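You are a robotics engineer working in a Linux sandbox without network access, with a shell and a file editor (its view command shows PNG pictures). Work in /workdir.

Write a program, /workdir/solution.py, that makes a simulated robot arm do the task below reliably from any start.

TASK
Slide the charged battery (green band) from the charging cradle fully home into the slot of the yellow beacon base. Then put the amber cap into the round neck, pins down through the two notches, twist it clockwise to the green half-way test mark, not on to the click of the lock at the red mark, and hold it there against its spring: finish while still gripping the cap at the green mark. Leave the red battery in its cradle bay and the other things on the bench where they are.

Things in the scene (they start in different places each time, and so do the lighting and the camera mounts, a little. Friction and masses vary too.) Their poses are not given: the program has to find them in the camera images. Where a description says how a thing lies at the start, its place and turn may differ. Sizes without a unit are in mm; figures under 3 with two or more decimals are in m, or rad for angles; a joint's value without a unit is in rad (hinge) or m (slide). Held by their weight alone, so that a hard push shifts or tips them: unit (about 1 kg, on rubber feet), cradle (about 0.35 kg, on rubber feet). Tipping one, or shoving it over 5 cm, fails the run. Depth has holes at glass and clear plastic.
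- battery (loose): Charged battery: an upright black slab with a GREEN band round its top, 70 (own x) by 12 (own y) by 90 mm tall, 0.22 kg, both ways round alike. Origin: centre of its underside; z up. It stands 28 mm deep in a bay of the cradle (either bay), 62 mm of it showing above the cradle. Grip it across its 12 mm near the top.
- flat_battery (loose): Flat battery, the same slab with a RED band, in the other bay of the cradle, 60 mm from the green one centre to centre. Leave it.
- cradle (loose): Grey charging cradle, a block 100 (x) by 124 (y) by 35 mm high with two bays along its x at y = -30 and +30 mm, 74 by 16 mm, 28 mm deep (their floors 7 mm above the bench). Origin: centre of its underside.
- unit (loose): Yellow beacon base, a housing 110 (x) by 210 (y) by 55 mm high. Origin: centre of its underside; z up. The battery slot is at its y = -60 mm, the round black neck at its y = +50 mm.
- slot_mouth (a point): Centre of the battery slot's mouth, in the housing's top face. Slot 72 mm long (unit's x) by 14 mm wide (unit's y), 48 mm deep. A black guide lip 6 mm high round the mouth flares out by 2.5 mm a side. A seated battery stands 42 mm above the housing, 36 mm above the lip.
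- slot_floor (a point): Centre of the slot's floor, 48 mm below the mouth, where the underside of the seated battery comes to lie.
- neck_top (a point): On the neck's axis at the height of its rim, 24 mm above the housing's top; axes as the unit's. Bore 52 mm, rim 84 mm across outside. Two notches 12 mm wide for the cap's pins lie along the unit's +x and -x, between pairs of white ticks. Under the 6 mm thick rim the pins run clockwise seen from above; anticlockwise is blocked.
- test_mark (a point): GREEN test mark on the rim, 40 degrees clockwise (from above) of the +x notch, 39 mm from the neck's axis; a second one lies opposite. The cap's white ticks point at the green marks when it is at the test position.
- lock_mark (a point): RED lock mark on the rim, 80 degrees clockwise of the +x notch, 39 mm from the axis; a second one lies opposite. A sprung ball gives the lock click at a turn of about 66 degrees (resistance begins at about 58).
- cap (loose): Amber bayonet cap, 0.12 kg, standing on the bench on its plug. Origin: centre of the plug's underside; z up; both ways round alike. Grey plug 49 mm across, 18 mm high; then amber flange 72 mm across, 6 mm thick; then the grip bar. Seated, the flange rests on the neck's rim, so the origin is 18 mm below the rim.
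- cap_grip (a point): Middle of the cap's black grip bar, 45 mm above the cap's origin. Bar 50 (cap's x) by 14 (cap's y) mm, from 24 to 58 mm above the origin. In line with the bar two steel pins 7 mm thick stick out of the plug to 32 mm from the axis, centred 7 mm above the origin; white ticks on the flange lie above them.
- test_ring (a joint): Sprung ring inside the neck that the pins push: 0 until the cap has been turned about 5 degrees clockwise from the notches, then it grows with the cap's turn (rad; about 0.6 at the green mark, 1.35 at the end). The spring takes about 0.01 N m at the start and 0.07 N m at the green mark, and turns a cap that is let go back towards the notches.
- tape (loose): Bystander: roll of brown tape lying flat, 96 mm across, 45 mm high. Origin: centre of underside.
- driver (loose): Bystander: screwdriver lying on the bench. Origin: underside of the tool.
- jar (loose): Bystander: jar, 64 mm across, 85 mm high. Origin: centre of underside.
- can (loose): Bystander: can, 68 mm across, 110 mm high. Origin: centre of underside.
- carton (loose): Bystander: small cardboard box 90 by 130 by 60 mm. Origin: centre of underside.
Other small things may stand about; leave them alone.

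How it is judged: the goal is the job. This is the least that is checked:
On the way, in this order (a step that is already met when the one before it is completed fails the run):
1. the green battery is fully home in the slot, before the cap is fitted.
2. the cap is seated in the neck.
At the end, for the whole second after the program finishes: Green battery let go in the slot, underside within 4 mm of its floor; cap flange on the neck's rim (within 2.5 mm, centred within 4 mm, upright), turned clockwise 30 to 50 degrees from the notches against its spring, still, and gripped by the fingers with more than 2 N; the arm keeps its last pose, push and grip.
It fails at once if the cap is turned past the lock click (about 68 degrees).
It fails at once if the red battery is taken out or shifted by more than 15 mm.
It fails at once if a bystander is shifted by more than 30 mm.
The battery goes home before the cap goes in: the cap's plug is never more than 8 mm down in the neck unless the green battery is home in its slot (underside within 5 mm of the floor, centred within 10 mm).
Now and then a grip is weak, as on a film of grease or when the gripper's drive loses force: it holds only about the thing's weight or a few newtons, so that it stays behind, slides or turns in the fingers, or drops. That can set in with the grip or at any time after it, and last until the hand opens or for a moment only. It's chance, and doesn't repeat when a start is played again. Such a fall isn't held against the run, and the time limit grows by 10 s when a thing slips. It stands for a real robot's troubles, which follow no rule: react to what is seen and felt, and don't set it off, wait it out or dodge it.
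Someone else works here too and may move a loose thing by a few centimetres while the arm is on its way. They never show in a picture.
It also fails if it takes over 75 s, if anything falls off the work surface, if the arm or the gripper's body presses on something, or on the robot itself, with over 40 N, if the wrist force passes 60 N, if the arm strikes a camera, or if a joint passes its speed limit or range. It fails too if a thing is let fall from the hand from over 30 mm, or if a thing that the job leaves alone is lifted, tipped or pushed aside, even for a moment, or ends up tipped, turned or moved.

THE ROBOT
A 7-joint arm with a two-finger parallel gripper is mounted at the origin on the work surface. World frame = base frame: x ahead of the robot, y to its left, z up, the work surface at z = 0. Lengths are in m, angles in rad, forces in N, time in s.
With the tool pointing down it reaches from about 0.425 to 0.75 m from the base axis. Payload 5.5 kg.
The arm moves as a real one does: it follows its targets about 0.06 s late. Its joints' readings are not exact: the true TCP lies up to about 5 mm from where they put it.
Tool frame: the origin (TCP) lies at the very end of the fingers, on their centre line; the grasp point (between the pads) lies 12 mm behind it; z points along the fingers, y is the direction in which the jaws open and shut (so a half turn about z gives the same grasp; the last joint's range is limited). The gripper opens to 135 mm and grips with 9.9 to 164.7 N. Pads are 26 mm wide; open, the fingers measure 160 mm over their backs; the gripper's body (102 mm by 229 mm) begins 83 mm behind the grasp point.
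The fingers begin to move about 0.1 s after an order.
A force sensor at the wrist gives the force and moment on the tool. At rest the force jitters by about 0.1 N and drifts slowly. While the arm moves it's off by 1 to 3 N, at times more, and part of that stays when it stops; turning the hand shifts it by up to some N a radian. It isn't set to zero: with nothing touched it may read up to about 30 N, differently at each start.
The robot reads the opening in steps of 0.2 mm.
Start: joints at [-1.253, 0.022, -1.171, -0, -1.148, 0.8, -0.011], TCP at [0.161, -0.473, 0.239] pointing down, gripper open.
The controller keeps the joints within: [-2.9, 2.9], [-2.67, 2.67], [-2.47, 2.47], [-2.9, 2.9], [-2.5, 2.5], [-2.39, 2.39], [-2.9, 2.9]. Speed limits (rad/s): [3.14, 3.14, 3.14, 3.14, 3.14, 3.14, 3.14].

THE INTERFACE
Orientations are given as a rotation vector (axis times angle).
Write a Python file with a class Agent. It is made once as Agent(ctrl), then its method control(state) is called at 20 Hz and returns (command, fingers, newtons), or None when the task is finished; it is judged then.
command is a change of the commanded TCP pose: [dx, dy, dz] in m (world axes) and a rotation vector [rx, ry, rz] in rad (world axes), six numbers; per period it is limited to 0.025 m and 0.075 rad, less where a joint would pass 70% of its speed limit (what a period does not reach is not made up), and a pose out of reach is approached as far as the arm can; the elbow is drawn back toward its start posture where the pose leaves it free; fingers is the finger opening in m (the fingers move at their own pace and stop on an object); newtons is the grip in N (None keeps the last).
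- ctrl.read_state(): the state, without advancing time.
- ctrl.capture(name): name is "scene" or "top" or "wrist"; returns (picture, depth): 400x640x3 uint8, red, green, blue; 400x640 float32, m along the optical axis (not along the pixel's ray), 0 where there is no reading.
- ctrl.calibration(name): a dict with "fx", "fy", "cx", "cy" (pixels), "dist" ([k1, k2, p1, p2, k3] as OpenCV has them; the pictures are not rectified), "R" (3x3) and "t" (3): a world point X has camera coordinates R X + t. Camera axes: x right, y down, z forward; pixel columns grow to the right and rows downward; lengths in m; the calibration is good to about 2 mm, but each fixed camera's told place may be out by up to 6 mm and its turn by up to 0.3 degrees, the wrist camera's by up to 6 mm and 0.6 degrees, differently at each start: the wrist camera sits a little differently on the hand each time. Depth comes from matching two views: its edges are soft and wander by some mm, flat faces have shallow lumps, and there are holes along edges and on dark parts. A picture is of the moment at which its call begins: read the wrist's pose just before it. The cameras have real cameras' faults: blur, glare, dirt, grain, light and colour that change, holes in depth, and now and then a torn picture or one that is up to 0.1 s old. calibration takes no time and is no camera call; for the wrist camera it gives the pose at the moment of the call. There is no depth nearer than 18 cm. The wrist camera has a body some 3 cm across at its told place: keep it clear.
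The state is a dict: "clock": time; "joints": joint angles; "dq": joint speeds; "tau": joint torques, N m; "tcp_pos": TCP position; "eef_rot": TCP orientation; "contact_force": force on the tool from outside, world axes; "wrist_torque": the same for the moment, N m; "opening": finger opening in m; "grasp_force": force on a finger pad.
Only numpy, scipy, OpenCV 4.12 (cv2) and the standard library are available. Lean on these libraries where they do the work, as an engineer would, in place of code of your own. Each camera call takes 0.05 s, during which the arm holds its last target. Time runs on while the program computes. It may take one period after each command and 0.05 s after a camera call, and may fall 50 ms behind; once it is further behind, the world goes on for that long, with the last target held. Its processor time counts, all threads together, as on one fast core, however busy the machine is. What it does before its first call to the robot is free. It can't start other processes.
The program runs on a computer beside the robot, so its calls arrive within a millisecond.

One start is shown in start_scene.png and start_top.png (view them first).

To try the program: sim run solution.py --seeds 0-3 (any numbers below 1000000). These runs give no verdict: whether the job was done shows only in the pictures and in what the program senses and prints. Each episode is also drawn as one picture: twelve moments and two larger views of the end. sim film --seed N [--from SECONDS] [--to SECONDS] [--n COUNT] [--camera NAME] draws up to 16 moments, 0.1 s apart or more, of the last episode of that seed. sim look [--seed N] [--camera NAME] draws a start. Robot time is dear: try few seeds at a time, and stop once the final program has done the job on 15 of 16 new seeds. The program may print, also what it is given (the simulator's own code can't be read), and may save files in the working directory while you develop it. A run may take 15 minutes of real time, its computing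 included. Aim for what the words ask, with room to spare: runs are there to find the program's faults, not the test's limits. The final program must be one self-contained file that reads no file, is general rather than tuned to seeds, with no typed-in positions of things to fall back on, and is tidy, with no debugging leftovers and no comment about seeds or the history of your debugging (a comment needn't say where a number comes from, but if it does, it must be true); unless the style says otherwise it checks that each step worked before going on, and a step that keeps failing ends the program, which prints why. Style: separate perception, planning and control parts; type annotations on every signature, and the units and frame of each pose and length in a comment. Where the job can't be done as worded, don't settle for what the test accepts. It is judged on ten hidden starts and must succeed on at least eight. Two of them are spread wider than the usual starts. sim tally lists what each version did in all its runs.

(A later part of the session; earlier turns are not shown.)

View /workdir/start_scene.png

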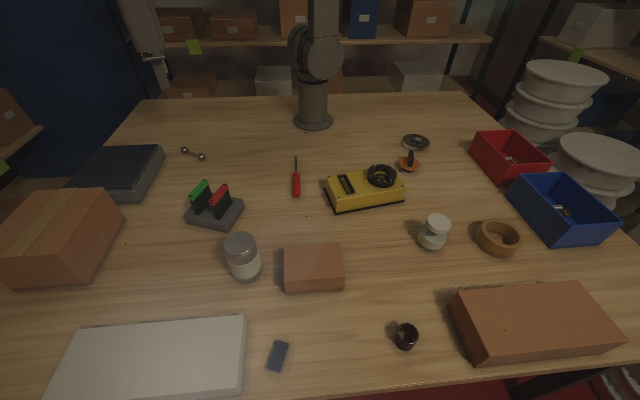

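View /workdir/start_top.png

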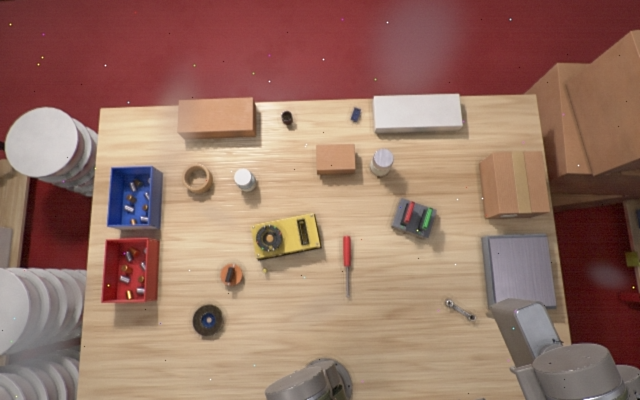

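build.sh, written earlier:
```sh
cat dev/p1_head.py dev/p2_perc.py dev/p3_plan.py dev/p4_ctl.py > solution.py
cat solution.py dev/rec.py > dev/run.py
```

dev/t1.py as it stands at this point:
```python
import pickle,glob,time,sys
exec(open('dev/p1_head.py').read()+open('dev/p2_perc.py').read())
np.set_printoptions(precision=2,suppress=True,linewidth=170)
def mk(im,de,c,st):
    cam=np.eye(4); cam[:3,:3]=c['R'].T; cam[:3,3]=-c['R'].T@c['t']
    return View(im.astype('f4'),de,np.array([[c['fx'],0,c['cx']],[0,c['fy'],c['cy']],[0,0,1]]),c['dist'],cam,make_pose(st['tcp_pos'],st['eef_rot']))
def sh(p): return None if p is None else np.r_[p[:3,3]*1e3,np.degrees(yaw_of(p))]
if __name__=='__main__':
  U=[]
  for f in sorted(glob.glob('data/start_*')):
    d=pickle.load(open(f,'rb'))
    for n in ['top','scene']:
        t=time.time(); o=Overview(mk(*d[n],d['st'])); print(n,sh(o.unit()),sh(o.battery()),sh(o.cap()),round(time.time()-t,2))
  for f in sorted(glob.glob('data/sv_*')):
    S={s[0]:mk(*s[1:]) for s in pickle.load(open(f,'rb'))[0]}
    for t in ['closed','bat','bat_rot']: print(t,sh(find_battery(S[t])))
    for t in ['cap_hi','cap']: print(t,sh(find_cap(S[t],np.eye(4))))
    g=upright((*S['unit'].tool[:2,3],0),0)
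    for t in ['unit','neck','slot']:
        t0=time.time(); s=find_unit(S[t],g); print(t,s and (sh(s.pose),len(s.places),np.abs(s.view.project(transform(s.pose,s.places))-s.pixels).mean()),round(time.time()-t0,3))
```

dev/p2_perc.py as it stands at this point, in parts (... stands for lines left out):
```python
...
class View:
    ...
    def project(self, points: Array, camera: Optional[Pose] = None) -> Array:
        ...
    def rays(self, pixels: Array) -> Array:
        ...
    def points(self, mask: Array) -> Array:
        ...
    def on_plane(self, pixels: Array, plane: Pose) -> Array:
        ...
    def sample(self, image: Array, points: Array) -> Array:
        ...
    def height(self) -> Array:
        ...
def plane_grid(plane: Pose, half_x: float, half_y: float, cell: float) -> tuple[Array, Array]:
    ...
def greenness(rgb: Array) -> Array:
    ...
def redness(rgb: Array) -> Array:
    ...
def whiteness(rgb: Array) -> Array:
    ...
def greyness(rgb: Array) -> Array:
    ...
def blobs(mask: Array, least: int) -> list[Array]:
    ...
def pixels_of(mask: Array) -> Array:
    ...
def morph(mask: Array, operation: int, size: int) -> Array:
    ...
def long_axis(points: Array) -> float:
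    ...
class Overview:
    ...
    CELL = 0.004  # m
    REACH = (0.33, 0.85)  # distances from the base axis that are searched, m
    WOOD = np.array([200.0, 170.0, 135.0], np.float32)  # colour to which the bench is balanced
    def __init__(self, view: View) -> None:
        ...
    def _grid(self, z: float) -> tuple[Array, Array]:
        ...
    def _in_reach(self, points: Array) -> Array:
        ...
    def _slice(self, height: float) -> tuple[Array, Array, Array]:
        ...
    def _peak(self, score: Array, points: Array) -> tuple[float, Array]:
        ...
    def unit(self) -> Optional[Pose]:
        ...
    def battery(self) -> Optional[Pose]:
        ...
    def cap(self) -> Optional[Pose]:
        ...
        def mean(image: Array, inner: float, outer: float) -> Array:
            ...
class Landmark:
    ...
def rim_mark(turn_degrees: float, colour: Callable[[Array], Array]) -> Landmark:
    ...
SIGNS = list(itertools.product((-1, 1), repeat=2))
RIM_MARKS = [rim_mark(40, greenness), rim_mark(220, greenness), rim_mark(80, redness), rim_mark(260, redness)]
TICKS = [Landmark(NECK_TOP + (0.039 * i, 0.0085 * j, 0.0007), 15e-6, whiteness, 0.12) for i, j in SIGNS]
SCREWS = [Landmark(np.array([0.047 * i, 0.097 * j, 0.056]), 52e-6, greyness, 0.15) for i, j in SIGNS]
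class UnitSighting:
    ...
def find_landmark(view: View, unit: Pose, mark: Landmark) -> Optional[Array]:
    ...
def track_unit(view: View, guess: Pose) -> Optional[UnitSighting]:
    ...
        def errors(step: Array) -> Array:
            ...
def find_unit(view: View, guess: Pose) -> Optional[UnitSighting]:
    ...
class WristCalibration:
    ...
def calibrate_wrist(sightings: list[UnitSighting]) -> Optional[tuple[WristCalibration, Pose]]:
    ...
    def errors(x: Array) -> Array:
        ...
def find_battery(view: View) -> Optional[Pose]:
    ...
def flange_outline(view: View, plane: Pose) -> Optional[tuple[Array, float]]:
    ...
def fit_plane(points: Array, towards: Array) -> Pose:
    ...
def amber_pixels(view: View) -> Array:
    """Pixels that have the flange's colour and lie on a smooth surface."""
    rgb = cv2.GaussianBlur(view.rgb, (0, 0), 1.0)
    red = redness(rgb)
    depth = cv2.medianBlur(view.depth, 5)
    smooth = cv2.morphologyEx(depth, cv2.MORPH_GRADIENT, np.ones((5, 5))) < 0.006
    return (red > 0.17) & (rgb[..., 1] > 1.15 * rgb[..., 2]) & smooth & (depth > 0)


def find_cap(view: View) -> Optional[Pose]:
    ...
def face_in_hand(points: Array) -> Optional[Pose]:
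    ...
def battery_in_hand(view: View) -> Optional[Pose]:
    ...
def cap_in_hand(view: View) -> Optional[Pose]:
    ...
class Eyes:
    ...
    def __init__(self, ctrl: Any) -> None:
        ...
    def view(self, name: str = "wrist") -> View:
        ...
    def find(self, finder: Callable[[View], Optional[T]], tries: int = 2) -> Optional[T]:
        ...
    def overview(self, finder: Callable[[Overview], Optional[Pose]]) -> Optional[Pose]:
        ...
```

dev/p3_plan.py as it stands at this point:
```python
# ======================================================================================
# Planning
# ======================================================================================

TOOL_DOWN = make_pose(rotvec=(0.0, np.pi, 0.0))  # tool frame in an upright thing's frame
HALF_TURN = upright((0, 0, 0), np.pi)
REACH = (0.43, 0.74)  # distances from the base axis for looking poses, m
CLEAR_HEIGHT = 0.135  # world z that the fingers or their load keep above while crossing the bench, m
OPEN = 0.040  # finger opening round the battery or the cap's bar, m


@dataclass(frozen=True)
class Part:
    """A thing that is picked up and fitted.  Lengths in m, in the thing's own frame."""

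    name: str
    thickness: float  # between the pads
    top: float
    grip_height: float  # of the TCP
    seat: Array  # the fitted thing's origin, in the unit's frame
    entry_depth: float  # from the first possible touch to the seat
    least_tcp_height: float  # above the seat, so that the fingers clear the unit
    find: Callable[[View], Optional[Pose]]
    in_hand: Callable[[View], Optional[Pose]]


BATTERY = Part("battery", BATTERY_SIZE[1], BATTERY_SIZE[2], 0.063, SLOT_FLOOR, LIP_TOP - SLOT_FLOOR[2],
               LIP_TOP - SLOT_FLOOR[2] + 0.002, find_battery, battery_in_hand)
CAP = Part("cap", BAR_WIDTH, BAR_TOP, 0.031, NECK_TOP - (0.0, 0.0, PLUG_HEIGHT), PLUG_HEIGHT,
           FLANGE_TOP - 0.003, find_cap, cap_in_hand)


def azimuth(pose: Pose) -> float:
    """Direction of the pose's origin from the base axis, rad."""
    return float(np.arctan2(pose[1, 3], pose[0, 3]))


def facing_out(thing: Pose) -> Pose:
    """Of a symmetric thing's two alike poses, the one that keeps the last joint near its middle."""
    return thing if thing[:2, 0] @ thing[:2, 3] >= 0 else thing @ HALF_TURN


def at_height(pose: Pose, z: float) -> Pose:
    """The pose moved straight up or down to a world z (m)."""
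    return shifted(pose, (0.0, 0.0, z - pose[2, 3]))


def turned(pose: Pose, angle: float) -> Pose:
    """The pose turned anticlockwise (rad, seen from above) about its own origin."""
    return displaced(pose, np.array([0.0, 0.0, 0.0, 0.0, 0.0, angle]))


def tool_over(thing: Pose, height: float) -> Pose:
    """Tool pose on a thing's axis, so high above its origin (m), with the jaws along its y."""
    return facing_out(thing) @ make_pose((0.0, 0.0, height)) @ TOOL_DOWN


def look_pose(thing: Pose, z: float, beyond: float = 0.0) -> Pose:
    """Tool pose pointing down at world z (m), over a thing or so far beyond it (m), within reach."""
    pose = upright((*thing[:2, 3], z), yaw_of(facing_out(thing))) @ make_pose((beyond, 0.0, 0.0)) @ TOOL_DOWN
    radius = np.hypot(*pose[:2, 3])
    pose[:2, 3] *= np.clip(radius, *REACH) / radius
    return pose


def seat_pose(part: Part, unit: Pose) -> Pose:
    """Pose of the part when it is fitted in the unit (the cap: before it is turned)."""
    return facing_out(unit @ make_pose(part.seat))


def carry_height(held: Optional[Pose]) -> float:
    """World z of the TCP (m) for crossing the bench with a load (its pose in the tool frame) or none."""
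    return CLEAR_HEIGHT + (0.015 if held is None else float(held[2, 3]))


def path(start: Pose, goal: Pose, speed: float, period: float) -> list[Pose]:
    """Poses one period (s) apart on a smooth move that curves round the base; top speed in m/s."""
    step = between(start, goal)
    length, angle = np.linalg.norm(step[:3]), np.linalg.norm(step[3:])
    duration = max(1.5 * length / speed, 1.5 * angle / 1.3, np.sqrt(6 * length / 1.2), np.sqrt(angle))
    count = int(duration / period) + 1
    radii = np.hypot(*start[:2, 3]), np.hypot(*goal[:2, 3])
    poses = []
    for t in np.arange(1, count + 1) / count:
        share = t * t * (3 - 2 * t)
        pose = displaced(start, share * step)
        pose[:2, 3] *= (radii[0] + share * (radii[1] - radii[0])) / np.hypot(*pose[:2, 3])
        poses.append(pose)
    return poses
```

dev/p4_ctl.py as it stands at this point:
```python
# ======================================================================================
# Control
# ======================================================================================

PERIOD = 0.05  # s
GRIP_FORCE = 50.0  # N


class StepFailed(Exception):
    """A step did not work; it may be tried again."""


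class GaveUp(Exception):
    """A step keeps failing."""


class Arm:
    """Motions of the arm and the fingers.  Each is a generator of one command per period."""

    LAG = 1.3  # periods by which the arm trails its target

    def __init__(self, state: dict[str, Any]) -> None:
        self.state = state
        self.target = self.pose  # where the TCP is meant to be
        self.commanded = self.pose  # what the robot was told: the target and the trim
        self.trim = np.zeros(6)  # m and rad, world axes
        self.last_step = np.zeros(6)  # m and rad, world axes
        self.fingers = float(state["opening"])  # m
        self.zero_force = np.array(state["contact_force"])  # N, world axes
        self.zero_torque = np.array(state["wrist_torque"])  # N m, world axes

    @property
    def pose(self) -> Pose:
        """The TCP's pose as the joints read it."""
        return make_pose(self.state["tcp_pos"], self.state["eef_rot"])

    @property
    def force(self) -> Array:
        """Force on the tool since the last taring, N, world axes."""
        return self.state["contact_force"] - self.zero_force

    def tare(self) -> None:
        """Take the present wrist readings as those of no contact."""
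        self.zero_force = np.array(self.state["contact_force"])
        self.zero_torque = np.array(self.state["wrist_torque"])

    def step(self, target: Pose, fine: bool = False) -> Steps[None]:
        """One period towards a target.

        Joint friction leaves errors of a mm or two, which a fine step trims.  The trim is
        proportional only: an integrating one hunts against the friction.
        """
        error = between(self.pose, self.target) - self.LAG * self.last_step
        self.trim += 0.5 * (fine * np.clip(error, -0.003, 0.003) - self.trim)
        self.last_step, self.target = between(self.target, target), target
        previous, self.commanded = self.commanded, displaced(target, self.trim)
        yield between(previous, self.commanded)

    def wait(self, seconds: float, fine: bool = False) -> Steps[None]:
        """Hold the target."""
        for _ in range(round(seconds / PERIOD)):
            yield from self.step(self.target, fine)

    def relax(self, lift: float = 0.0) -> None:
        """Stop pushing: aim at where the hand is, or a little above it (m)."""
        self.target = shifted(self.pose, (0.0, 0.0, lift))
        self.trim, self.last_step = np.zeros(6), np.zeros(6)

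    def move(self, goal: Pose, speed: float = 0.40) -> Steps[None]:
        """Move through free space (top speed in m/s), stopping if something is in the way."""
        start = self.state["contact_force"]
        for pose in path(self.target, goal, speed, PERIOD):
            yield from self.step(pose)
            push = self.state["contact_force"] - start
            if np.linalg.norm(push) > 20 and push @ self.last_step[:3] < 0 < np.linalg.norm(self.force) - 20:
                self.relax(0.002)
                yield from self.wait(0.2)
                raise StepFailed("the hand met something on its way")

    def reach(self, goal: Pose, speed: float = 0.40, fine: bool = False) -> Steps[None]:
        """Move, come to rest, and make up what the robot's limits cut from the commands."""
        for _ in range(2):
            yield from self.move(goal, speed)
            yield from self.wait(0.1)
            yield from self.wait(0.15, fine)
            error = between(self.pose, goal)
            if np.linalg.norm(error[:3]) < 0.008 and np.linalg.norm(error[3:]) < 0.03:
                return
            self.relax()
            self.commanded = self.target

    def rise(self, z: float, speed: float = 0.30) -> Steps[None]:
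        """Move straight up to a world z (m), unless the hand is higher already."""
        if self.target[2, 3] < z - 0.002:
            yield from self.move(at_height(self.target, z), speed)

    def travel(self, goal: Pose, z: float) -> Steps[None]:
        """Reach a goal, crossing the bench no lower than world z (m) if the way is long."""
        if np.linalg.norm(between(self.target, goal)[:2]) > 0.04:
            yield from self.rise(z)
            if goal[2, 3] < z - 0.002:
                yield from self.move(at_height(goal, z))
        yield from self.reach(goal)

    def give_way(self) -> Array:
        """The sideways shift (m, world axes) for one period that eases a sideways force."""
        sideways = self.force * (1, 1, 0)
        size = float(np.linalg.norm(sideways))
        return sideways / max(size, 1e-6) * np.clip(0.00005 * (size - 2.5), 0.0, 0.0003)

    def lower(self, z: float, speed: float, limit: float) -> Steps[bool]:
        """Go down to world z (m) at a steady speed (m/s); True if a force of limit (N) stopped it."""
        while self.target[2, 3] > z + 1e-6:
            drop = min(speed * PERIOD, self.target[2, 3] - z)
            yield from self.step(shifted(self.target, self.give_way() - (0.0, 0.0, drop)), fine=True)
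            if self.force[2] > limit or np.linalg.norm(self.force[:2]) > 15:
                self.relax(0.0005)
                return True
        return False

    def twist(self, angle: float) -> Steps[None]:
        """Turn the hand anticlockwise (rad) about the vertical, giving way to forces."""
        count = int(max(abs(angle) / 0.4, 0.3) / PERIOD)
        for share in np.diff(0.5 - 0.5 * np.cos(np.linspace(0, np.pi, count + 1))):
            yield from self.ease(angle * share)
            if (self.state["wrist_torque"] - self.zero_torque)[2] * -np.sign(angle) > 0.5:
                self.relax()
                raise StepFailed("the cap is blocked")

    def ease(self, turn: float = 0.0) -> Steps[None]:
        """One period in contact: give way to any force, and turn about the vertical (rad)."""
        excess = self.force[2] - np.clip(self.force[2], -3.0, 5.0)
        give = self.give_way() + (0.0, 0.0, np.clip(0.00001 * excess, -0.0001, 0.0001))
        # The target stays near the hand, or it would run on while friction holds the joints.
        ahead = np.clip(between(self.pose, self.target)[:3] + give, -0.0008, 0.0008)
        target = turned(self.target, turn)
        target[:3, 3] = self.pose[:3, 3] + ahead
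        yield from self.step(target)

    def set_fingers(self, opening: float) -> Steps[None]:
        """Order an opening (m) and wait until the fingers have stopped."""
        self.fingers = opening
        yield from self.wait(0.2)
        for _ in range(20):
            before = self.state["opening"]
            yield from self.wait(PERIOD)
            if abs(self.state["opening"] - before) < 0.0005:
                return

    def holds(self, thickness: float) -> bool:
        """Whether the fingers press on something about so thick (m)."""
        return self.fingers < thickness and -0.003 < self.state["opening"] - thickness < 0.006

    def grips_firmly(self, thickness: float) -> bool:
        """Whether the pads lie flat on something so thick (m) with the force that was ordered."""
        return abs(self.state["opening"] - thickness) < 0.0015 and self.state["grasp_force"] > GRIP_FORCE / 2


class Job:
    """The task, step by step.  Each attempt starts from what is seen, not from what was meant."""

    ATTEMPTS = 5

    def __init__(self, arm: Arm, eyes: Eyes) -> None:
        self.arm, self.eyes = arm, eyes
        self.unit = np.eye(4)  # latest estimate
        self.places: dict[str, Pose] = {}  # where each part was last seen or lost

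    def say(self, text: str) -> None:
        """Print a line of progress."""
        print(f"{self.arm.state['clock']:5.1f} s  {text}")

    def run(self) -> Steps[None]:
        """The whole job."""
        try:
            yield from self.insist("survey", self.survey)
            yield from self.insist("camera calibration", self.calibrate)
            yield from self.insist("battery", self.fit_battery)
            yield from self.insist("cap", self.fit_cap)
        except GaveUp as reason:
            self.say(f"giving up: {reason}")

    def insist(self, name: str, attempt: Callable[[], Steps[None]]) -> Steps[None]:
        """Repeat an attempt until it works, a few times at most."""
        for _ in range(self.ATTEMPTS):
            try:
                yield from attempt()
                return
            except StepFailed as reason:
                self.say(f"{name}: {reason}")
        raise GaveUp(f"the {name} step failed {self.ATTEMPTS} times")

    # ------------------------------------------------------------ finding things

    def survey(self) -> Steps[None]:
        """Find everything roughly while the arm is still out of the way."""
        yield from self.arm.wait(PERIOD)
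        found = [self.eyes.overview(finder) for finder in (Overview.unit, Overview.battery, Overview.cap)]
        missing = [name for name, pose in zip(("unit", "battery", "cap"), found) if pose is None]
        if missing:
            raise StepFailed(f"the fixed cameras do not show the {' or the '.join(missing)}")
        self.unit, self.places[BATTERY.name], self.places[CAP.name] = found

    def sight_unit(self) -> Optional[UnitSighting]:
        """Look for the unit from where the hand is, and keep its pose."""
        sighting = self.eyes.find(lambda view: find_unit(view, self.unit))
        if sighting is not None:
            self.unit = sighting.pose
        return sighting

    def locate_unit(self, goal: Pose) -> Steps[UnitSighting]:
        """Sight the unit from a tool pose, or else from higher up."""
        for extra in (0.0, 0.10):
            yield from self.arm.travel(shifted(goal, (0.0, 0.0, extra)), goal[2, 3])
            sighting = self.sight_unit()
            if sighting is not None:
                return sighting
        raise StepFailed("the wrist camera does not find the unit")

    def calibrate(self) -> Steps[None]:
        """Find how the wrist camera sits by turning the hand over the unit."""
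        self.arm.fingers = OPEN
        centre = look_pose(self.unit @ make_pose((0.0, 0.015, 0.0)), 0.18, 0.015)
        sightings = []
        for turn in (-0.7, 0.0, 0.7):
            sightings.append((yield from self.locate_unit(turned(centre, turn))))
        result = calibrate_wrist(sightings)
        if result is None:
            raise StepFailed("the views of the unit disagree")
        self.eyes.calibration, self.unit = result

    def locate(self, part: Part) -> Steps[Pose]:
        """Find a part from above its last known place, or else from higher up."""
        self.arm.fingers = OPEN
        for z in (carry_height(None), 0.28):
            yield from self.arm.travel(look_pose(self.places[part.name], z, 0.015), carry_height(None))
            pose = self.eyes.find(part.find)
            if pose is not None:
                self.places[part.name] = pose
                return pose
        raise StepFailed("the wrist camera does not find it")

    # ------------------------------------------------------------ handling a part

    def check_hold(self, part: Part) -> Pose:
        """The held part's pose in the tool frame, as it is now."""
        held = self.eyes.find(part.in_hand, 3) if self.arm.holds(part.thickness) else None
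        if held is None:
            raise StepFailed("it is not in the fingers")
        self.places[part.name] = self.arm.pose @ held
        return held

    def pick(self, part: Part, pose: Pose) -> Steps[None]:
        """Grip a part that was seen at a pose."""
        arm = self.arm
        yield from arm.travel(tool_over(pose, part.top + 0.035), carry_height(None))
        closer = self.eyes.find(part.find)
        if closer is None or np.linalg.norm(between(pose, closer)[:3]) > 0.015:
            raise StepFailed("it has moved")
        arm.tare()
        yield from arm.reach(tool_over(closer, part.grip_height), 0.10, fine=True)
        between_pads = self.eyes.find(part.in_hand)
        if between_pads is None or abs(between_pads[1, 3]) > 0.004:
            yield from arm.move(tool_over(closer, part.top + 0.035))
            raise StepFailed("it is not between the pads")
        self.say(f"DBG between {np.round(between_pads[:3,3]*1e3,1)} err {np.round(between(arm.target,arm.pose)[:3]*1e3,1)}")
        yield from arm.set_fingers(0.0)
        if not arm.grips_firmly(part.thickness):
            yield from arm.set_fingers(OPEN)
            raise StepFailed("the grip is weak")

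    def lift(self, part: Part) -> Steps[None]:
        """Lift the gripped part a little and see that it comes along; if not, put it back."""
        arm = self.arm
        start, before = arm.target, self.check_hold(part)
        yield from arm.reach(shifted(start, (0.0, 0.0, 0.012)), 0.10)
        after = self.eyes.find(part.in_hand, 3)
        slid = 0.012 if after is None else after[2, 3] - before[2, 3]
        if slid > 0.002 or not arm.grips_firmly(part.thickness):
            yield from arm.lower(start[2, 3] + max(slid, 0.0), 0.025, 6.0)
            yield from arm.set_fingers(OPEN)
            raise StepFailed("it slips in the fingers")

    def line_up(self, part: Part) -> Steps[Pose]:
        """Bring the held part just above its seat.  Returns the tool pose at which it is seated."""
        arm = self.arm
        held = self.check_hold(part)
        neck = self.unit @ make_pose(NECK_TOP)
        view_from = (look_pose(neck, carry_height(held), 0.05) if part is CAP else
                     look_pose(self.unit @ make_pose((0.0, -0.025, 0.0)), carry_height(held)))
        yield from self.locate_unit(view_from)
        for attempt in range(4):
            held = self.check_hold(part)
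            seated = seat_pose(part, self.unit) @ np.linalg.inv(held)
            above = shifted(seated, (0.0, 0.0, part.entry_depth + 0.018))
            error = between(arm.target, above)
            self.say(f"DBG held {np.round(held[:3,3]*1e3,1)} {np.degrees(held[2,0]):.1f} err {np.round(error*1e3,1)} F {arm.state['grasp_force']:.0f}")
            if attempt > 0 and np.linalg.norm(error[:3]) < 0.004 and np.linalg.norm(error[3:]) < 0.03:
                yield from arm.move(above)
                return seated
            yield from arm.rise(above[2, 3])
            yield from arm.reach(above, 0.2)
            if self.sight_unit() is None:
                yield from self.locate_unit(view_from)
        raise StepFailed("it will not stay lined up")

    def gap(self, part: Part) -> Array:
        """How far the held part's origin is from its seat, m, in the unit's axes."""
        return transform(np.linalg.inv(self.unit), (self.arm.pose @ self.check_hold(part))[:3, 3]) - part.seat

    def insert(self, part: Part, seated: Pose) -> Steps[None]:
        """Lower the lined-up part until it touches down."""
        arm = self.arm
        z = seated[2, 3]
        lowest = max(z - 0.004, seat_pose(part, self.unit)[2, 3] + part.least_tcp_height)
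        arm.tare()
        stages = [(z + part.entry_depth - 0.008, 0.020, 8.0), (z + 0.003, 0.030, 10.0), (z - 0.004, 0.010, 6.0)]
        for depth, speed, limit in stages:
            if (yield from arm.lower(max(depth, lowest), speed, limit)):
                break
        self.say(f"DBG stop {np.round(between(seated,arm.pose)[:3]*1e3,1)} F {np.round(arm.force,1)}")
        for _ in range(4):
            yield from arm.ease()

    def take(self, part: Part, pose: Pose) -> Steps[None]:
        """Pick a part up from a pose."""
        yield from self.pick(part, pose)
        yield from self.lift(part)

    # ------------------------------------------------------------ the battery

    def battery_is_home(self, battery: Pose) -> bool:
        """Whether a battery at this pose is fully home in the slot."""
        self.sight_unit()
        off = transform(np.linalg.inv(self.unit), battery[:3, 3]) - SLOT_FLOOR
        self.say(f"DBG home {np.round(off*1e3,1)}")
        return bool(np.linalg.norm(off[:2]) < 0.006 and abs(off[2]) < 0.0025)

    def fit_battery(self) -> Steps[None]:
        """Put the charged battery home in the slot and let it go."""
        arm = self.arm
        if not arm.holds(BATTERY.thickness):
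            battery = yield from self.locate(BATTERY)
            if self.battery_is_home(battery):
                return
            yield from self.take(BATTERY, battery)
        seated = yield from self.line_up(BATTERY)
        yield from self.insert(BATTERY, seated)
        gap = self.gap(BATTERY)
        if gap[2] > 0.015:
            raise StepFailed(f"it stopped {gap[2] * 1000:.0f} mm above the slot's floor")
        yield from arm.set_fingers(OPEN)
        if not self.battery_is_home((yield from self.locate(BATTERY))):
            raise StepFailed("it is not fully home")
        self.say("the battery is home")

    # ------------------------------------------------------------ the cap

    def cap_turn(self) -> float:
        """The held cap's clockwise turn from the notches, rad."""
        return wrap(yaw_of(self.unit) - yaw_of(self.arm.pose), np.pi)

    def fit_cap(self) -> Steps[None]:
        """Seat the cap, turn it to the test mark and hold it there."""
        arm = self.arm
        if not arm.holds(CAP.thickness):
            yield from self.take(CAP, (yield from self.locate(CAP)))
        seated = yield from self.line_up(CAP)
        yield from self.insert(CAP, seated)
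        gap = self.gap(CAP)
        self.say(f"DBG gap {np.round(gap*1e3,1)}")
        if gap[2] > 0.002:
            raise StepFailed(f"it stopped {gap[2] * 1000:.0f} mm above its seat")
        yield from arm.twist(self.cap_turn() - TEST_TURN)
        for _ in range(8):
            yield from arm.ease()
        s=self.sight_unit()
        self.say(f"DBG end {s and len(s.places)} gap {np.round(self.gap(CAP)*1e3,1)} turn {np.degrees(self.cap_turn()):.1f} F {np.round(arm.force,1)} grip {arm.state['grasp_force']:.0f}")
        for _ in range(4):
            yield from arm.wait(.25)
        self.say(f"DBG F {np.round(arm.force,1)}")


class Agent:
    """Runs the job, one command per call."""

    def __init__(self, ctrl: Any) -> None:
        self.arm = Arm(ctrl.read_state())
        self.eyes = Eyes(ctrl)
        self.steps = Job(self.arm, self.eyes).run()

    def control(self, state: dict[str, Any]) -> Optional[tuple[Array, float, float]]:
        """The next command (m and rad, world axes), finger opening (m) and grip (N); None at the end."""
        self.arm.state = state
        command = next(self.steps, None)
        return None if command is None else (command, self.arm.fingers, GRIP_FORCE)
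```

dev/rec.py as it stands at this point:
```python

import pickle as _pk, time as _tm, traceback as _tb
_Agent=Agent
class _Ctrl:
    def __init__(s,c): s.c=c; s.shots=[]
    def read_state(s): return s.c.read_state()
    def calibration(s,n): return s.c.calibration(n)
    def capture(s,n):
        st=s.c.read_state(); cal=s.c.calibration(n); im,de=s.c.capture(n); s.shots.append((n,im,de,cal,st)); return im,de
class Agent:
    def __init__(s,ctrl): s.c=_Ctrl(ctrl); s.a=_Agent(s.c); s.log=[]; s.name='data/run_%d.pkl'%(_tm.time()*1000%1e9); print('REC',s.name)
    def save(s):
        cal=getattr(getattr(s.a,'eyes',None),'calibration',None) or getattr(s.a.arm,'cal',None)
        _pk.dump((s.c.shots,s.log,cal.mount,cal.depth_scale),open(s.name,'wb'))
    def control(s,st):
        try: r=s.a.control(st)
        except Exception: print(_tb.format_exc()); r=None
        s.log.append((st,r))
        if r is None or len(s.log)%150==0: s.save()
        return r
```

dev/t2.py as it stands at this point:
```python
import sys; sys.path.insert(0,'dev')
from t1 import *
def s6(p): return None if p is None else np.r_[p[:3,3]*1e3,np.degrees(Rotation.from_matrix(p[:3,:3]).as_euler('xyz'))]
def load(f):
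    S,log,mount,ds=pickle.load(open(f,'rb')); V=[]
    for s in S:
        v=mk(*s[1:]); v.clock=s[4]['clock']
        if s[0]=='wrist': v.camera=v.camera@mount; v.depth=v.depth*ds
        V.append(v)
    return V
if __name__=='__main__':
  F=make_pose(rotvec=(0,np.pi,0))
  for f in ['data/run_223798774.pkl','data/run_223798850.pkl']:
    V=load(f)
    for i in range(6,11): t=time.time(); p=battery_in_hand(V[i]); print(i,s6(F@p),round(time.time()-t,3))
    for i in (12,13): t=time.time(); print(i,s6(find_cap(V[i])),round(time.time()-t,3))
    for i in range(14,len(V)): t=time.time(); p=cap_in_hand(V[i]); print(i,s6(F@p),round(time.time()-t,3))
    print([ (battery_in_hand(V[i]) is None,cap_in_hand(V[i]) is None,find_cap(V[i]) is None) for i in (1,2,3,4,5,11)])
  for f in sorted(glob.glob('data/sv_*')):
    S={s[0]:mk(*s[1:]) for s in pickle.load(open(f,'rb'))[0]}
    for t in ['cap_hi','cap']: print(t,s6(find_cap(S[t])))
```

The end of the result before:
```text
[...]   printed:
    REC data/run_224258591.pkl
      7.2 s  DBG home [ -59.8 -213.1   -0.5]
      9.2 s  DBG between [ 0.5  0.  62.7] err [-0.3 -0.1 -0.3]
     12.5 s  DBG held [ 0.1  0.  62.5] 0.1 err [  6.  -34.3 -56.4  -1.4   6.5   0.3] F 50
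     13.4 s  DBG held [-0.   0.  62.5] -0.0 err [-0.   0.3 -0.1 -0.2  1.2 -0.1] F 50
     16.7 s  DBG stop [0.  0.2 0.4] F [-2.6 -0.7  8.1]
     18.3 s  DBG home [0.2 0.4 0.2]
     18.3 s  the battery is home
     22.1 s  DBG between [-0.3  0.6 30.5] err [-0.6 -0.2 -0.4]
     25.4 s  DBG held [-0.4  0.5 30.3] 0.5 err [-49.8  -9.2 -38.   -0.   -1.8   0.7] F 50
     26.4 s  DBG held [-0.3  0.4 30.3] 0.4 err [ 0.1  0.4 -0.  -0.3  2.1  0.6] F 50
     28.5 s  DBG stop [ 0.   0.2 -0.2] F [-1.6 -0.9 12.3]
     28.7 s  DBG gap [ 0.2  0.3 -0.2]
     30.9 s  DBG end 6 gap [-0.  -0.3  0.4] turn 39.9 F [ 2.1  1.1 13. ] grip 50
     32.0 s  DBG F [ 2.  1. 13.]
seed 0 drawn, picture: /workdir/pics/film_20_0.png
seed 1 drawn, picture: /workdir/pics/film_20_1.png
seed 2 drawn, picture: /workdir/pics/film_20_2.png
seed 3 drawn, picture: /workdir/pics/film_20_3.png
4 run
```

```bash
cd /workdir; python3 - <<'E'
import sys; sys.path.insert(0,'dev')
from t2 import *
V=load('data/run_224258593.pkl'); print([(i,round(v.clock,1)) for i,v in enumerate(V)])
idx=[i for i,v in enumerate(V) if 18.5<v.clock<24]
o=[]
for i in idx[:4]:
    v=V[i]; print(i,s6(find_cap(v))); o.append(np.hstack([v.rgb[...,::-1],v.rgb[...,::-1]*(amber_pixels(v)&(v.height>.012))[...,None]]))
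cv2.imwrite('pics/a.png',np.vstack(o))
E
```

View /workdir/pics/a.png

```text
[(0, 0.1), (1, 0.3), (2, 0.3), (3, 3.1), (4, 4.3), (5, 5.5), (6, 7.1), (7, 7.1), (8, 7.2), (9, 7.9), (10, 9.2), (11, 9.6), (12, 10.1), (13, 10.2), (14, 12.4), (15, 12.5), (16, 13.4), (17, 13.4), (18, 17.0), (19, 18.4), (20, 18.4), (21, 20.4), (22, 22.8), (23, 24.1), (24, 24.5), (25, 25.0), (26, 25.1), (27, 28.3), (28, 28.4), (29, 29.3), (30, 29.3), (31, 31.6), (32, 33.7), (33, 33.8)]
21 [485.41 406.75  -3.99   0.     0.   -78.12]
22 [486.06 407.1   -4.02   0.     0.   -79.19]
[ WARN:0@1.512] global loadsave.cpp:1063 imwrite_ Unsupported depth image for selected encoder is fallbacked to CV_8U.
```

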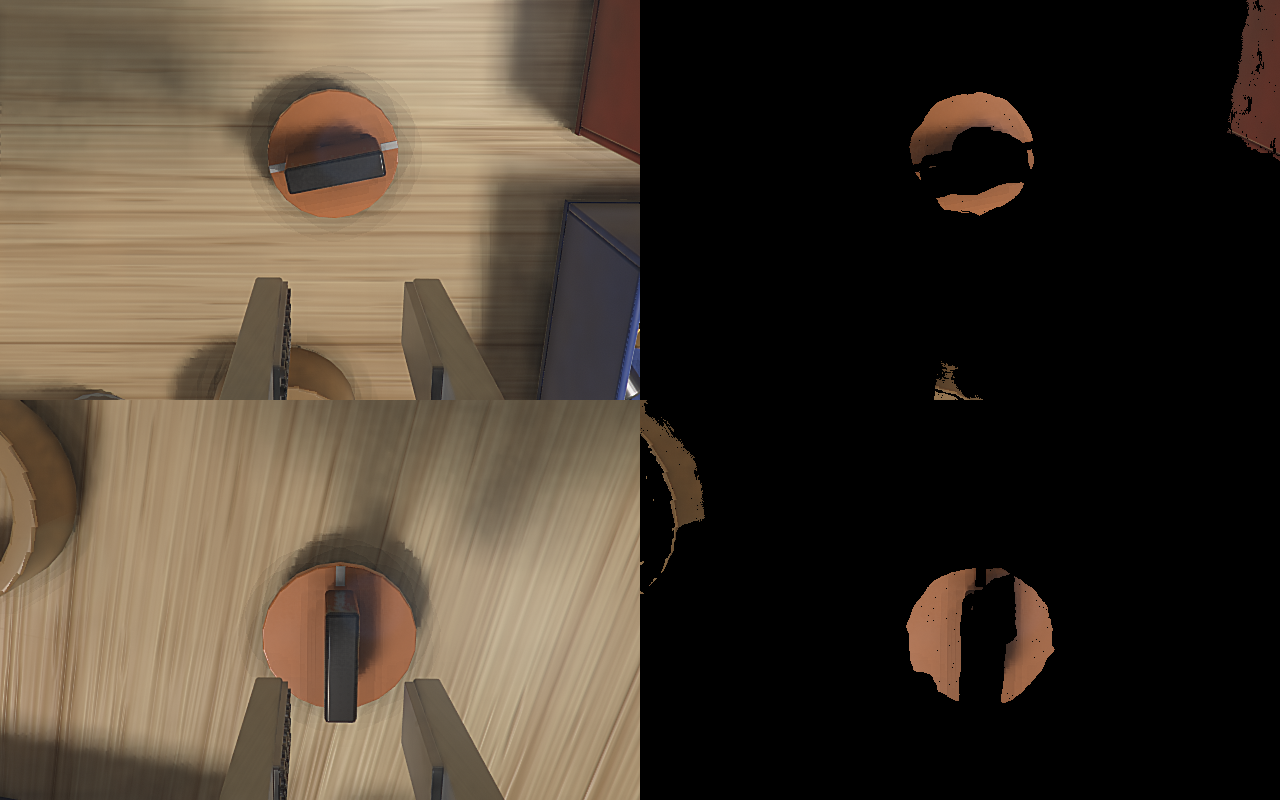

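```bash
cd /workdir; python3 - <<'E'
import re
def sub(f,a,b):
    s=open(f).read(); assert s.count(a)==1,(f,a,s.count(a)); open(f,'w').write(s.replace(a,b))
def cut(f,a,b,new):
    s=open(f).read(); i=s.index(a); j=s.index(b,i) if b else len(s); open(f,'w').write(s[:i]+new+s[j:])
sub('dev/p2_perc.py','rgb[..., 1] > 1.15 * rgb[..., 2]','rgb[..., 1] > 0.95 * rgb[..., 2]')
cut('dev/p3_plan.py','    step = between(start, goal)\n',None,'''    step = between(start, goal)
    ends = np.array([[np.hypot(*pose[:2, 3]), azimuth(pose)] for pose in (start, goal)])
    change = ends[1] - ends[0]
    length = np.linalg.norm([change[0], change[1] * ends[:, 0].max(), step[2]])
    angle = np.linalg.norm(step[3:])
    duration = max(1.5 * length / speed, 1.5 * angle / 1.3, np.sqrt(6 * length / 1.2), np.sqrt(angle))
    count = int(duration / period) + 1
    poses = []
    for t in np.arange(1, count + 1) / count:
        share = t * t * (3 - 2 * t)
        radius, heading = ends[0] + share * change
        pose = displaced(start, share * step)
        pose[:2, 3] = radius * np.cos(heading), radius * np.sin(heading)
        poses.append(pose)
    return poses


''')
f='dev/p3_plan.py'
sub(f,'''    least_tcp_height: float''','''    seated_gap: float  # the most by which it may stop short of the seat
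    least_tcp_height: float''')
sub(f,'''               LIP_TOP - SLOT_FLOOR[2] + 0.002,''','''               0.015, LIP_TOP - SLOT_FLOOR[2] + 0.002,''')
sub(f,'''           FLANGE_TOP - 0.003,''','''           0.0015, FLANGE_TOP - 0.003,''')
f='dev/p4_ctl.py'
cut(f,'''        start = self.state["contact_force"]''','''    def reach(''','''        loaded = self.holds()
        for pose in path(self.target, goal, speed, PERIOD):
            yield from self.step(pose)
            if np.linalg.norm(self.force) > 25 and self.force @ self.last_step[:3] < 0:
                self.relax(0.002)
                yield from self.wait(0.2)
                raise StepFailed("the hand met something on its way")
            if loaded and not self.holds():
                raise Dropped("it left the fingers on the way")

''')
sub(f,'''class GaveUp(''','''class Dropped(StepFailed):
    """The load left the fingers during a move."""


class GaveUp(''')
cut(f,'''        """Reach a goal, crossing''','''    def give_way''','''        """Reach a goal, crossing the bench no lower than world z (m) if the way is long."""
        far = np.linalg.norm(between(self.target, goal)[:2]) > 0.06
        if self.target[2, 3] < min(z, goal[2, 3]) - 0.02 or far:
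            yield from self.rise(z)
        if far and goal[2, 3] < z - 0.002:
            yield from self.move(at_height(goal, z))
        yield from self.reach(goal)

''')
cut(f,'    def holds(','    def grips_firmly','''    def holds(self) -> bool:
        """Whether the fingers are ordered shut and something keeps them apart."""
        return self.fingers == 0.0 and self.state["opening"] > 0.006

''')
sub(f,'''        held = self.eyes.find(part.in_hand, 3) if self.arm.holds(part.thickness) else None
        if held is None:
            raise StepFailed("it is not in the fingers")
''','''        held = self.eyes.find(part.in_hand, 3) if self.arm.holds() else None
        if held is None:
            raise Dropped("it is not seen in the fingers")
''')
cut(f,'    def gap(','class Agent','''    def gap(self, part: Part, pose: Pose) -> Array:
        """How far a part at a pose is from its seat, m, in the unit's axes."""
        return transform(np.linalg.inv(self.unit), pose[:3, 3]) - part.seat

    def held_gap(self, part: Part) -> Array:
        """How far the held part is from its seat by a fresh look at both, m, in the unit's axes."""
        self.sight_unit()
        return self.gap(part, self.arm.pose @ self.check_hold(part))

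    def touch_down(self, part: Part, seated: Pose) -> Steps[Array]:
        """Lower the hand towards a tool pose until the part touches.  Returns the force then (N, world)."""
        arm = self.arm
        z = seated[2, 3]
        lowest = seat_pose(part, self.unit)[2, 3] + part.least_tcp_height
        arm.tare()
        stages = [(z + part.entry_depth - 0.008, 0.020, 8.0), (z + 0.003, 0.030, 10.0), (z - 0.004, 0.010, 6.0)]
        for depth, speed, limit in stages:
            if (yield from arm.lower(max(depth, lowest), speed, limit)):
                break
        force = arm.force
        self.say(f"DBG stop {np.round(between(seated,arm.pose)[:3]*1e3,1)} F {np.round(arm.force,1)}")
        for _ in range(4):
            yield from arm.ease()
        return force

    def insert(self, part: Part) -> Steps[None]:
        """Take the held part to its seat; if it catches at the mouth, lift it and aim better."""
        arm = self.arm
        seated = yield from self.line_up(part)
        for _ in range(3):
            force = yield from self.touch_down(part, seated)
            gap = self.held_gap(part)
            self.say(f"DBG gap {np.round(gap*1e3,1)}")
            if np.linalg.norm(gap[:2]) > 0.006:
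                break
            if gap[2] < part.seated_gap:
                return
            nudge = np.clip(0.0002 * force[:2], -0.0008, 0.0008) - 0.7 * (self.unit[:3, :3] @ gap)[:2]
            seated = at_height(shifted(seated, (*nudge, 0.0)), arm.pose[2, 3] - gap[2])
            yield from arm.rise(seated[2, 3] + part.entry_depth + 0.010, 0.10)
            yield from arm.reach(at_height(seated, arm.target[2, 3]), fine=True)
        raise StepFailed("it does not go in")

    def fit(self, part: Part, steps: Callable[[], Steps[None]]) -> Steps[None]:
        """Run a part's steps; if it gets out of hand, note where and leave the fingers empty."""
        arm = self.arm
        try:
            yield from steps()
        except Dropped:
            self.places[part.name] = upright(arm.pose[:3, 3], yaw_of(arm.pose))
            if arm.holds():
                arm.tare()
                yield from arm.lower(part.grip_height, 0.030, 5.0)
            yield from arm.set_fingers(max(OPEN, arm.state["opening"] + 0.02))
            raise

    # ------------------------------------------------------------ the battery

    def battery_is_home(self, battery: Pose) -> bool:
        """Whether a battery at this pose is fully home in the slot."""
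        if np.linalg.norm(self.gap(BATTERY, battery)) > 0.06:
            return False
        self.sight_unit()
        gap = self.gap(BATTERY, battery)
        self.say(f"DBG home {np.round(gap*1e3,1)}")
        return bool(np.linalg.norm(gap[:2]) < 0.006 and abs(gap[2]) < 0.0025)

    def fit_battery(self) -> Steps[None]:
        """Put the charged battery home in the slot and let it go."""
        arm = self.arm
        if not arm.holds():
            battery = yield from self.locate(BATTERY)
            if self.battery_is_home(battery):
                return
            yield from self.pick(BATTERY, battery)
            yield from self.lift(BATTERY)
        yield from self.insert(BATTERY)
        yield from arm.set_fingers(OPEN)
        if not self.battery_is_home((yield from self.locate(BATTERY))):
            raise StepFailed("it is not fully home")

    # ------------------------------------------------------------ the cap

    def cap_turn(self) -> float:
        """The held cap's clockwise turn from the notches, rad."""
        return wrap(yaw_of(self.unit) - yaw_of(self.arm.pose), np.pi)

    def turn_to_mark(self) -> Steps[None]:
        """Turn the seated cap to the test mark and see that it is held there."""
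        arm = self.arm
        for _ in range(3):
            yield from arm.twist(self.cap_turn() - TEST_TURN)
            for _ in range(8):
                yield from arm.ease()
            gap = self.held_gap(CAP)
            self.say(f"DBG end gap {np.round(gap*1e3,1)} turn {np.degrees(self.cap_turn()):.1f} F {np.round(arm.force,1)} grip {arm.state['grasp_force']:.0f}")
            yield from arm.ease()
            if np.linalg.norm(gap[:2]) > 0.003 or abs(gap[2]) > 0.002:
                raise StepFailed("it is not on its seat")
            if not arm.grips_firmly(CAP.thickness):
                raise StepFailed("the grip is weak")
            if abs(self.cap_turn() - TEST_TURN) < np.radians(3.0):
                return
        raise StepFailed("it does not come to the test mark")

    def fit_cap(self) -> Steps[None]:
        """Seat the cap, turn it to the test mark and hold it there."""
        arm = self.arm
        in_neck = False
        if not arm.holds():
            cap = yield from self.locate(CAP)
            if np.linalg.norm(self.gap(CAP, cap)) < 0.06:
                self.sight_unit()
                in_neck = np.linalg.norm(self.gap(CAP, cap)) < 0.004
            yield from self.pick(CAP, cap)
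            if not in_neck:
                yield from self.lift(CAP)
        if not in_neck:
            yield from self.insert(CAP)
        try:
            yield from self.turn_to_mark()
        except StepFailed:
            # The pins may be under the rim, so the cap is turned back and let go, not lifted.
            yield from arm.twist(self.cap_turn(), guarded=False)
            yield from arm.set_fingers(OPEN)
            raise


''')
cut(f,'    def twist(','    def ease(','''    def twist(self, angle: float, guarded: bool = True) -> Steps[None]:
        """Turn the hand anticlockwise (rad) about the vertical, giving way to forces."""
        count = int(max(abs(angle) / 0.4, 0.3) / PERIOD)
        for share in np.diff(0.5 - 0.5 * np.cos(np.linspace(0, np.pi, count + 1))):
            yield from self.ease(angle * share)
            if guarded and (self.state["wrist_torque"] - self.zero_torque)[2] * -np.sign(angle) > 0.5:
                self.relax()
                raise StepFailed("its turn is blocked")

''')
sub(f,'''            yield from self.insist("battery", self.fit_battery)
            yield from self.insist("cap", self.fit_cap)
''','''            yield from self.insist("battery", lambda: self.fit(BATTERY, self.fit_battery))
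            self.say("the battery is home")
            yield from self.insist("cap", lambda: self.fit(CAP, self.fit_cap))
            self.say(f"holding the cap {np.degrees(self.cap_turn()):.0f} degrees from the notches")
''')
cut('dev/rec.py','        _pk.dump(','    def control','''        _pk.dump((len(s.c.shots),s.log,cal.mount,cal.depth_scale),open(s.name,'wb'))
        for i in range(getattr(s,'k',0),len(s.c.shots)): _pk.dump(s.c.shots[i],open(s.name+'.%d'%i,'wb'))
        s.k=len(s.c.shots)
''')
for f,a in [('dev/t2.py',"S,log,mount,ds=pickle.load(open(f,'rb'));")]:
    sub(f,a,a+" S=[pickle.load(open(f+'.%d'%i,'rb')) for i in range(S)] if type(S)==int else S;")
sub('dev/shots.py',"idx=","sh=[pickle.load(open(sys.argv[1]+'.%d'%i,'rb')) for i in range(sh)]\nidx=")
E
df -h . | tail -1; sh dev/build.sh; sim run dev/run.py --seeds 4-11 | cut -c1-250 | grep -v -e "DBG held" -e drawn -e printed
```

```text
/dev/vda        252G  2.5G   79G   3% /
seed 4: ran (38.83 s, 0.23 s of it while the program computed)
  peaks (forces smoothed over 0.04 s; joint_speed as a share of its limit): {'wrist_N': 11.01, 'joint_speed': 0.39}
    REC data/run_224542671.pkl
      9.7 s  DBG between [ 0.9  0.  62.9] err [-0.3 -0.3 -0.1]
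     11.2 s  battery: it slips in the fingers
     14.4 s  DBG between [ 0.9  0.  62.9] err [-0.3 -0.5 -0.1]
     22.1 s  DBG stop [0.  0.  0.6] F [-1.1  2.1 10.8]
     22.3 s  DBG gap [-0.2 -0.   0.6]
     24.1 s  DBG home [0.8 0.5 0.3]
     24.1 s  the battery is home
     28.3 s  DBG between [-0.3  0.1 30.7] err [-0.6  0.4 -0.1]
     35.0 s  DBG stop [ 0.1 -0.3 -0.3] F [-1.6 -1.7 10.1]
     35.2 s  DBG gap [ 0.1 -0.1 -0.3]
     37.4 s  DBG end gap [-0.  -0.5 -0.1] turn 39.5 F [1.5 2.1 7.8] grip 50
     37.5 s  holding the cap 40 degrees from the notches
seed 5: ran (34.14 s, 0.19 s of it while the program computed)
  peaks (forces smoothed over 0.04 s; joint_speed as a share of its limit): {'wrist_N': 12.31, 'joint_speed': 0.39}
    REC data/run_224542638.pkl
     10.2 s  DBG between [ 1.3  0.  63. ] err [ 0.  -0.2 -0. ]
     18.5 s  DBG stop [0.2 0.2 0.1] F [-0.9 -0.7 10.8]
     18.7 s  DBG gap [0.4 0.3 0.1]
     20.5 s  DBG home [1.  0.3 0.3]
     20.5 s  the battery is home
     24.2 s  DBG between [-0.4  0.4 30.3] err [-0.5 -0.2 -0.5]
     30.3 s  DBG stop [-0.   0.   0.1] F [-2.9  0.  11.2]
     30.5 s  DBG gap [-0.2 -0.2  0.3]
     32.7 s  DBG end gap [ 1.7 -0.8  0.3] turn 39.4 F [-1.9 -1.9  6.6] grip 50
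     32.8 s  holding the cap 39 degrees from the notches
seed 6: ran (34.76 s, 0.21 s of it while the program computed)
  peaks (forces smoothed over 0.04 s; joint_speed as a share of its limit): {'wrist_N': 9.49, 'joint_speed': 0.39}
    REC data/run_224542635.pkl
      9.3 s  DBG between [-0.3  0.  62.9] err [-0.2 -0.4 -0.1]
     16.6 s  DBG stop [0.1 0.2 0.4] F [-1.6 -0.1  7. ]
     16.8 s  DBG gap [0.2 0.3 0.5]
     18.6 s  DBG home [-0.   0.4  0.4]
     18.6 s  the battery is home
     23.6 s  DBG between [ 0.3  0.3 31.4] err [ 0.4 -0.2  0.5]
     30.9 s  DBG stop [ 0.1  0.3 -0.1] F [-1.2 -1.   7.4]
     31.1 s  DBG gap [-0.   0.3  0. ]
     33.3 s  DBG end gap [ 0.3  0.4 -0.3] turn 39.7 F [-3.4 -2.4  9.8] grip 50
     33.5 s  holding the cap 40 degrees from the notches
seed 7: ran (33.24 s, 0.24 s of it while the program computed)
  peaks (forces smoothed over 0.04 s; joint_speed as a share of its limit): {'wrist_N': 13.06, 'joint_speed': 0.39}
    REC data/run_224542637.pkl
      8.9 s  DBG between [ 1.1  0.  63.4] err [-0.  -0.9  0.4]
     16.3 s  DBG stop [-0.8  0.4  0.5] F [-1.3 -1.8  6.8]
     16.5 s  DBG gap [0.3 0.3 1.2]
     18.3 s  DBG home [0.9 0.1 0.4]
     18.3 s  the battery is home
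     22.9 s  DBG between [-0.6  0.5 30.4] err [-0.2 -1.  -0.7]
     29.4 s  DBG stop [ 0.1  0.1 -0.4] F [-2.1  1.5 11.9]
     29.6 s  DBG gap [-0.2  0.3  0.5]
     31.8 s  DBG end gap [ 1.7 -0.8  0.6] turn 40.0 F [-2.2 -3.3  7.1] grip 50
     31.9 s  holding the cap 40 degrees from the notches
seed 8: ran (15.77 s, 0.17 s of it while the program computed)
  peaks (forces smoothed over 0.04 s; joint_speed as a share of its limit): {'wrist_N': 2.4, 'joint_speed': 0.39}; upsets: ['unit was moved 16 mm at 2.7 s']
    REC data/run_224716996.pkl
      8.6 s  battery: it has moved
     10.0 s  battery: it has moved
     11.5 s  battery: it has moved
     12.9 s  battery: it has moved
     14.4 s  battery: it has moved
     14.4 s  giving up: the battery step failed 5 times
seed 9: ran (34.69 s, 0.19 s of it while the program computed)
  peaks (forces smoothed over 0.04 s; joint_speed as a share of its limit): {'wrist_N': 9.83, 'joint_speed': 0.4}; upsets: ['unit was moved 22 mm at 3.1 s']
    REC data/run_224722353.pkl
      9.8 s  DBG between [ 0.4  0.  63. ] err [-0.1 -0.1 -0. ]
     17.3 s  DBG stop [-0.  -0.3  0. ] F [-2.  -0.6  8.9]
     17.5 s  DBG gap [-0.5 -0.1  0.3]
     19.3 s  DBG home [ 0.4 -0.2  0.1]
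     19.3 s  the battery is home
     24.2 s  DBG between [ 0.3 -0.  31.1] err [0.1 0.3 0.1]
     30.8 s  DBG stop [ 0.1 -0.2 -0.1] F [0.1 0.1 6.6]
     31.0 s  DBG gap [-0.3 -0.3  0.4]
     33.2 s  DBG end gap [ 0.5 -0.2  0.2] turn 39.8 F [-0.2 -3.2 10.3] grip 50
     33.4 s  holding the cap 40 degrees from the notches
seed 10: ran (34.09 s, 0.19 s of it while the program computed)
  peaks (forces smoothed over 0.04 s; joint_speed as a share of its limit): {'wrist_N': 32.8, 'joint_speed': 0.4}
    REC data/run_224725178.pkl
      9.8 s  DBG between [ 0.5  0.  63.4] err [-0.3 -0.6  0.2]
     17.5 s  DBG stop [ 0.2 -0.1  0.2] F [-2.2 -0.2  8.5]
     17.7 s  DBG gap [ 0.5 -0.   0.2]
     19.5 s  DBG home [ 1.3 -0.4  0.2]
     19.5 s  the battery is home
     23.6 s  DBG between [-0.2 -0.  30.6] err [-0.2 -0.2 -0.2]
     30.2 s  DBG stop [ 0.1 -0.2 -0.4] F [-0.7  0.1  7.7]
     30.4 s  DBG gap [-0.  -0.1 -0.2]
     32.6 s  DBG end gap [1.5 0.4 0.5] turn 39.9 F [-9.6 -2.9 30.3] grip 50
     32.8 s  holding the cap 40 degrees from the notches
seed 11: ran (35.5 s, 0.45 s of it while the program computed)
  peaks (forces smoothed over 0.04 s; joint_speed as a share of its limit): {'wrist_N': 14.49, 'joint_speed': 0.39}
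    REC data/run_224752182.pkl
     10.6 s  DBG between [ 0.9  0.  63.4] err [ 0.4 -0.1  0.5]
     18.8 s  DBG stop [ 0.1 -0.1  0.3] F [-2.6 -0.1 11.6]
     18.9 s  DBG gap [ 0.4 -0.1  0.4]
     20.8 s  DBG home [ 1.1 -0.2  0.8]
     20.8 s  the battery is home
     25.1 s  DBG between [-0.5 -0.1 30.2] err [-0.3 -0.6 -0.7]
     31.6 s  DBG stop [0.  0.2 0.1] F [-2.6  1.7 10. ]
     31.9 s  DBG gap [0.2 0.3 0.1]
     34.0 s  DBG end gap [ 1.4 -0.5  0.1] turn 39.8 F [-0.3  1.2 14.3] grip 50
     34.2 s  holding the cap 40 degrees from the notches
8 run
```

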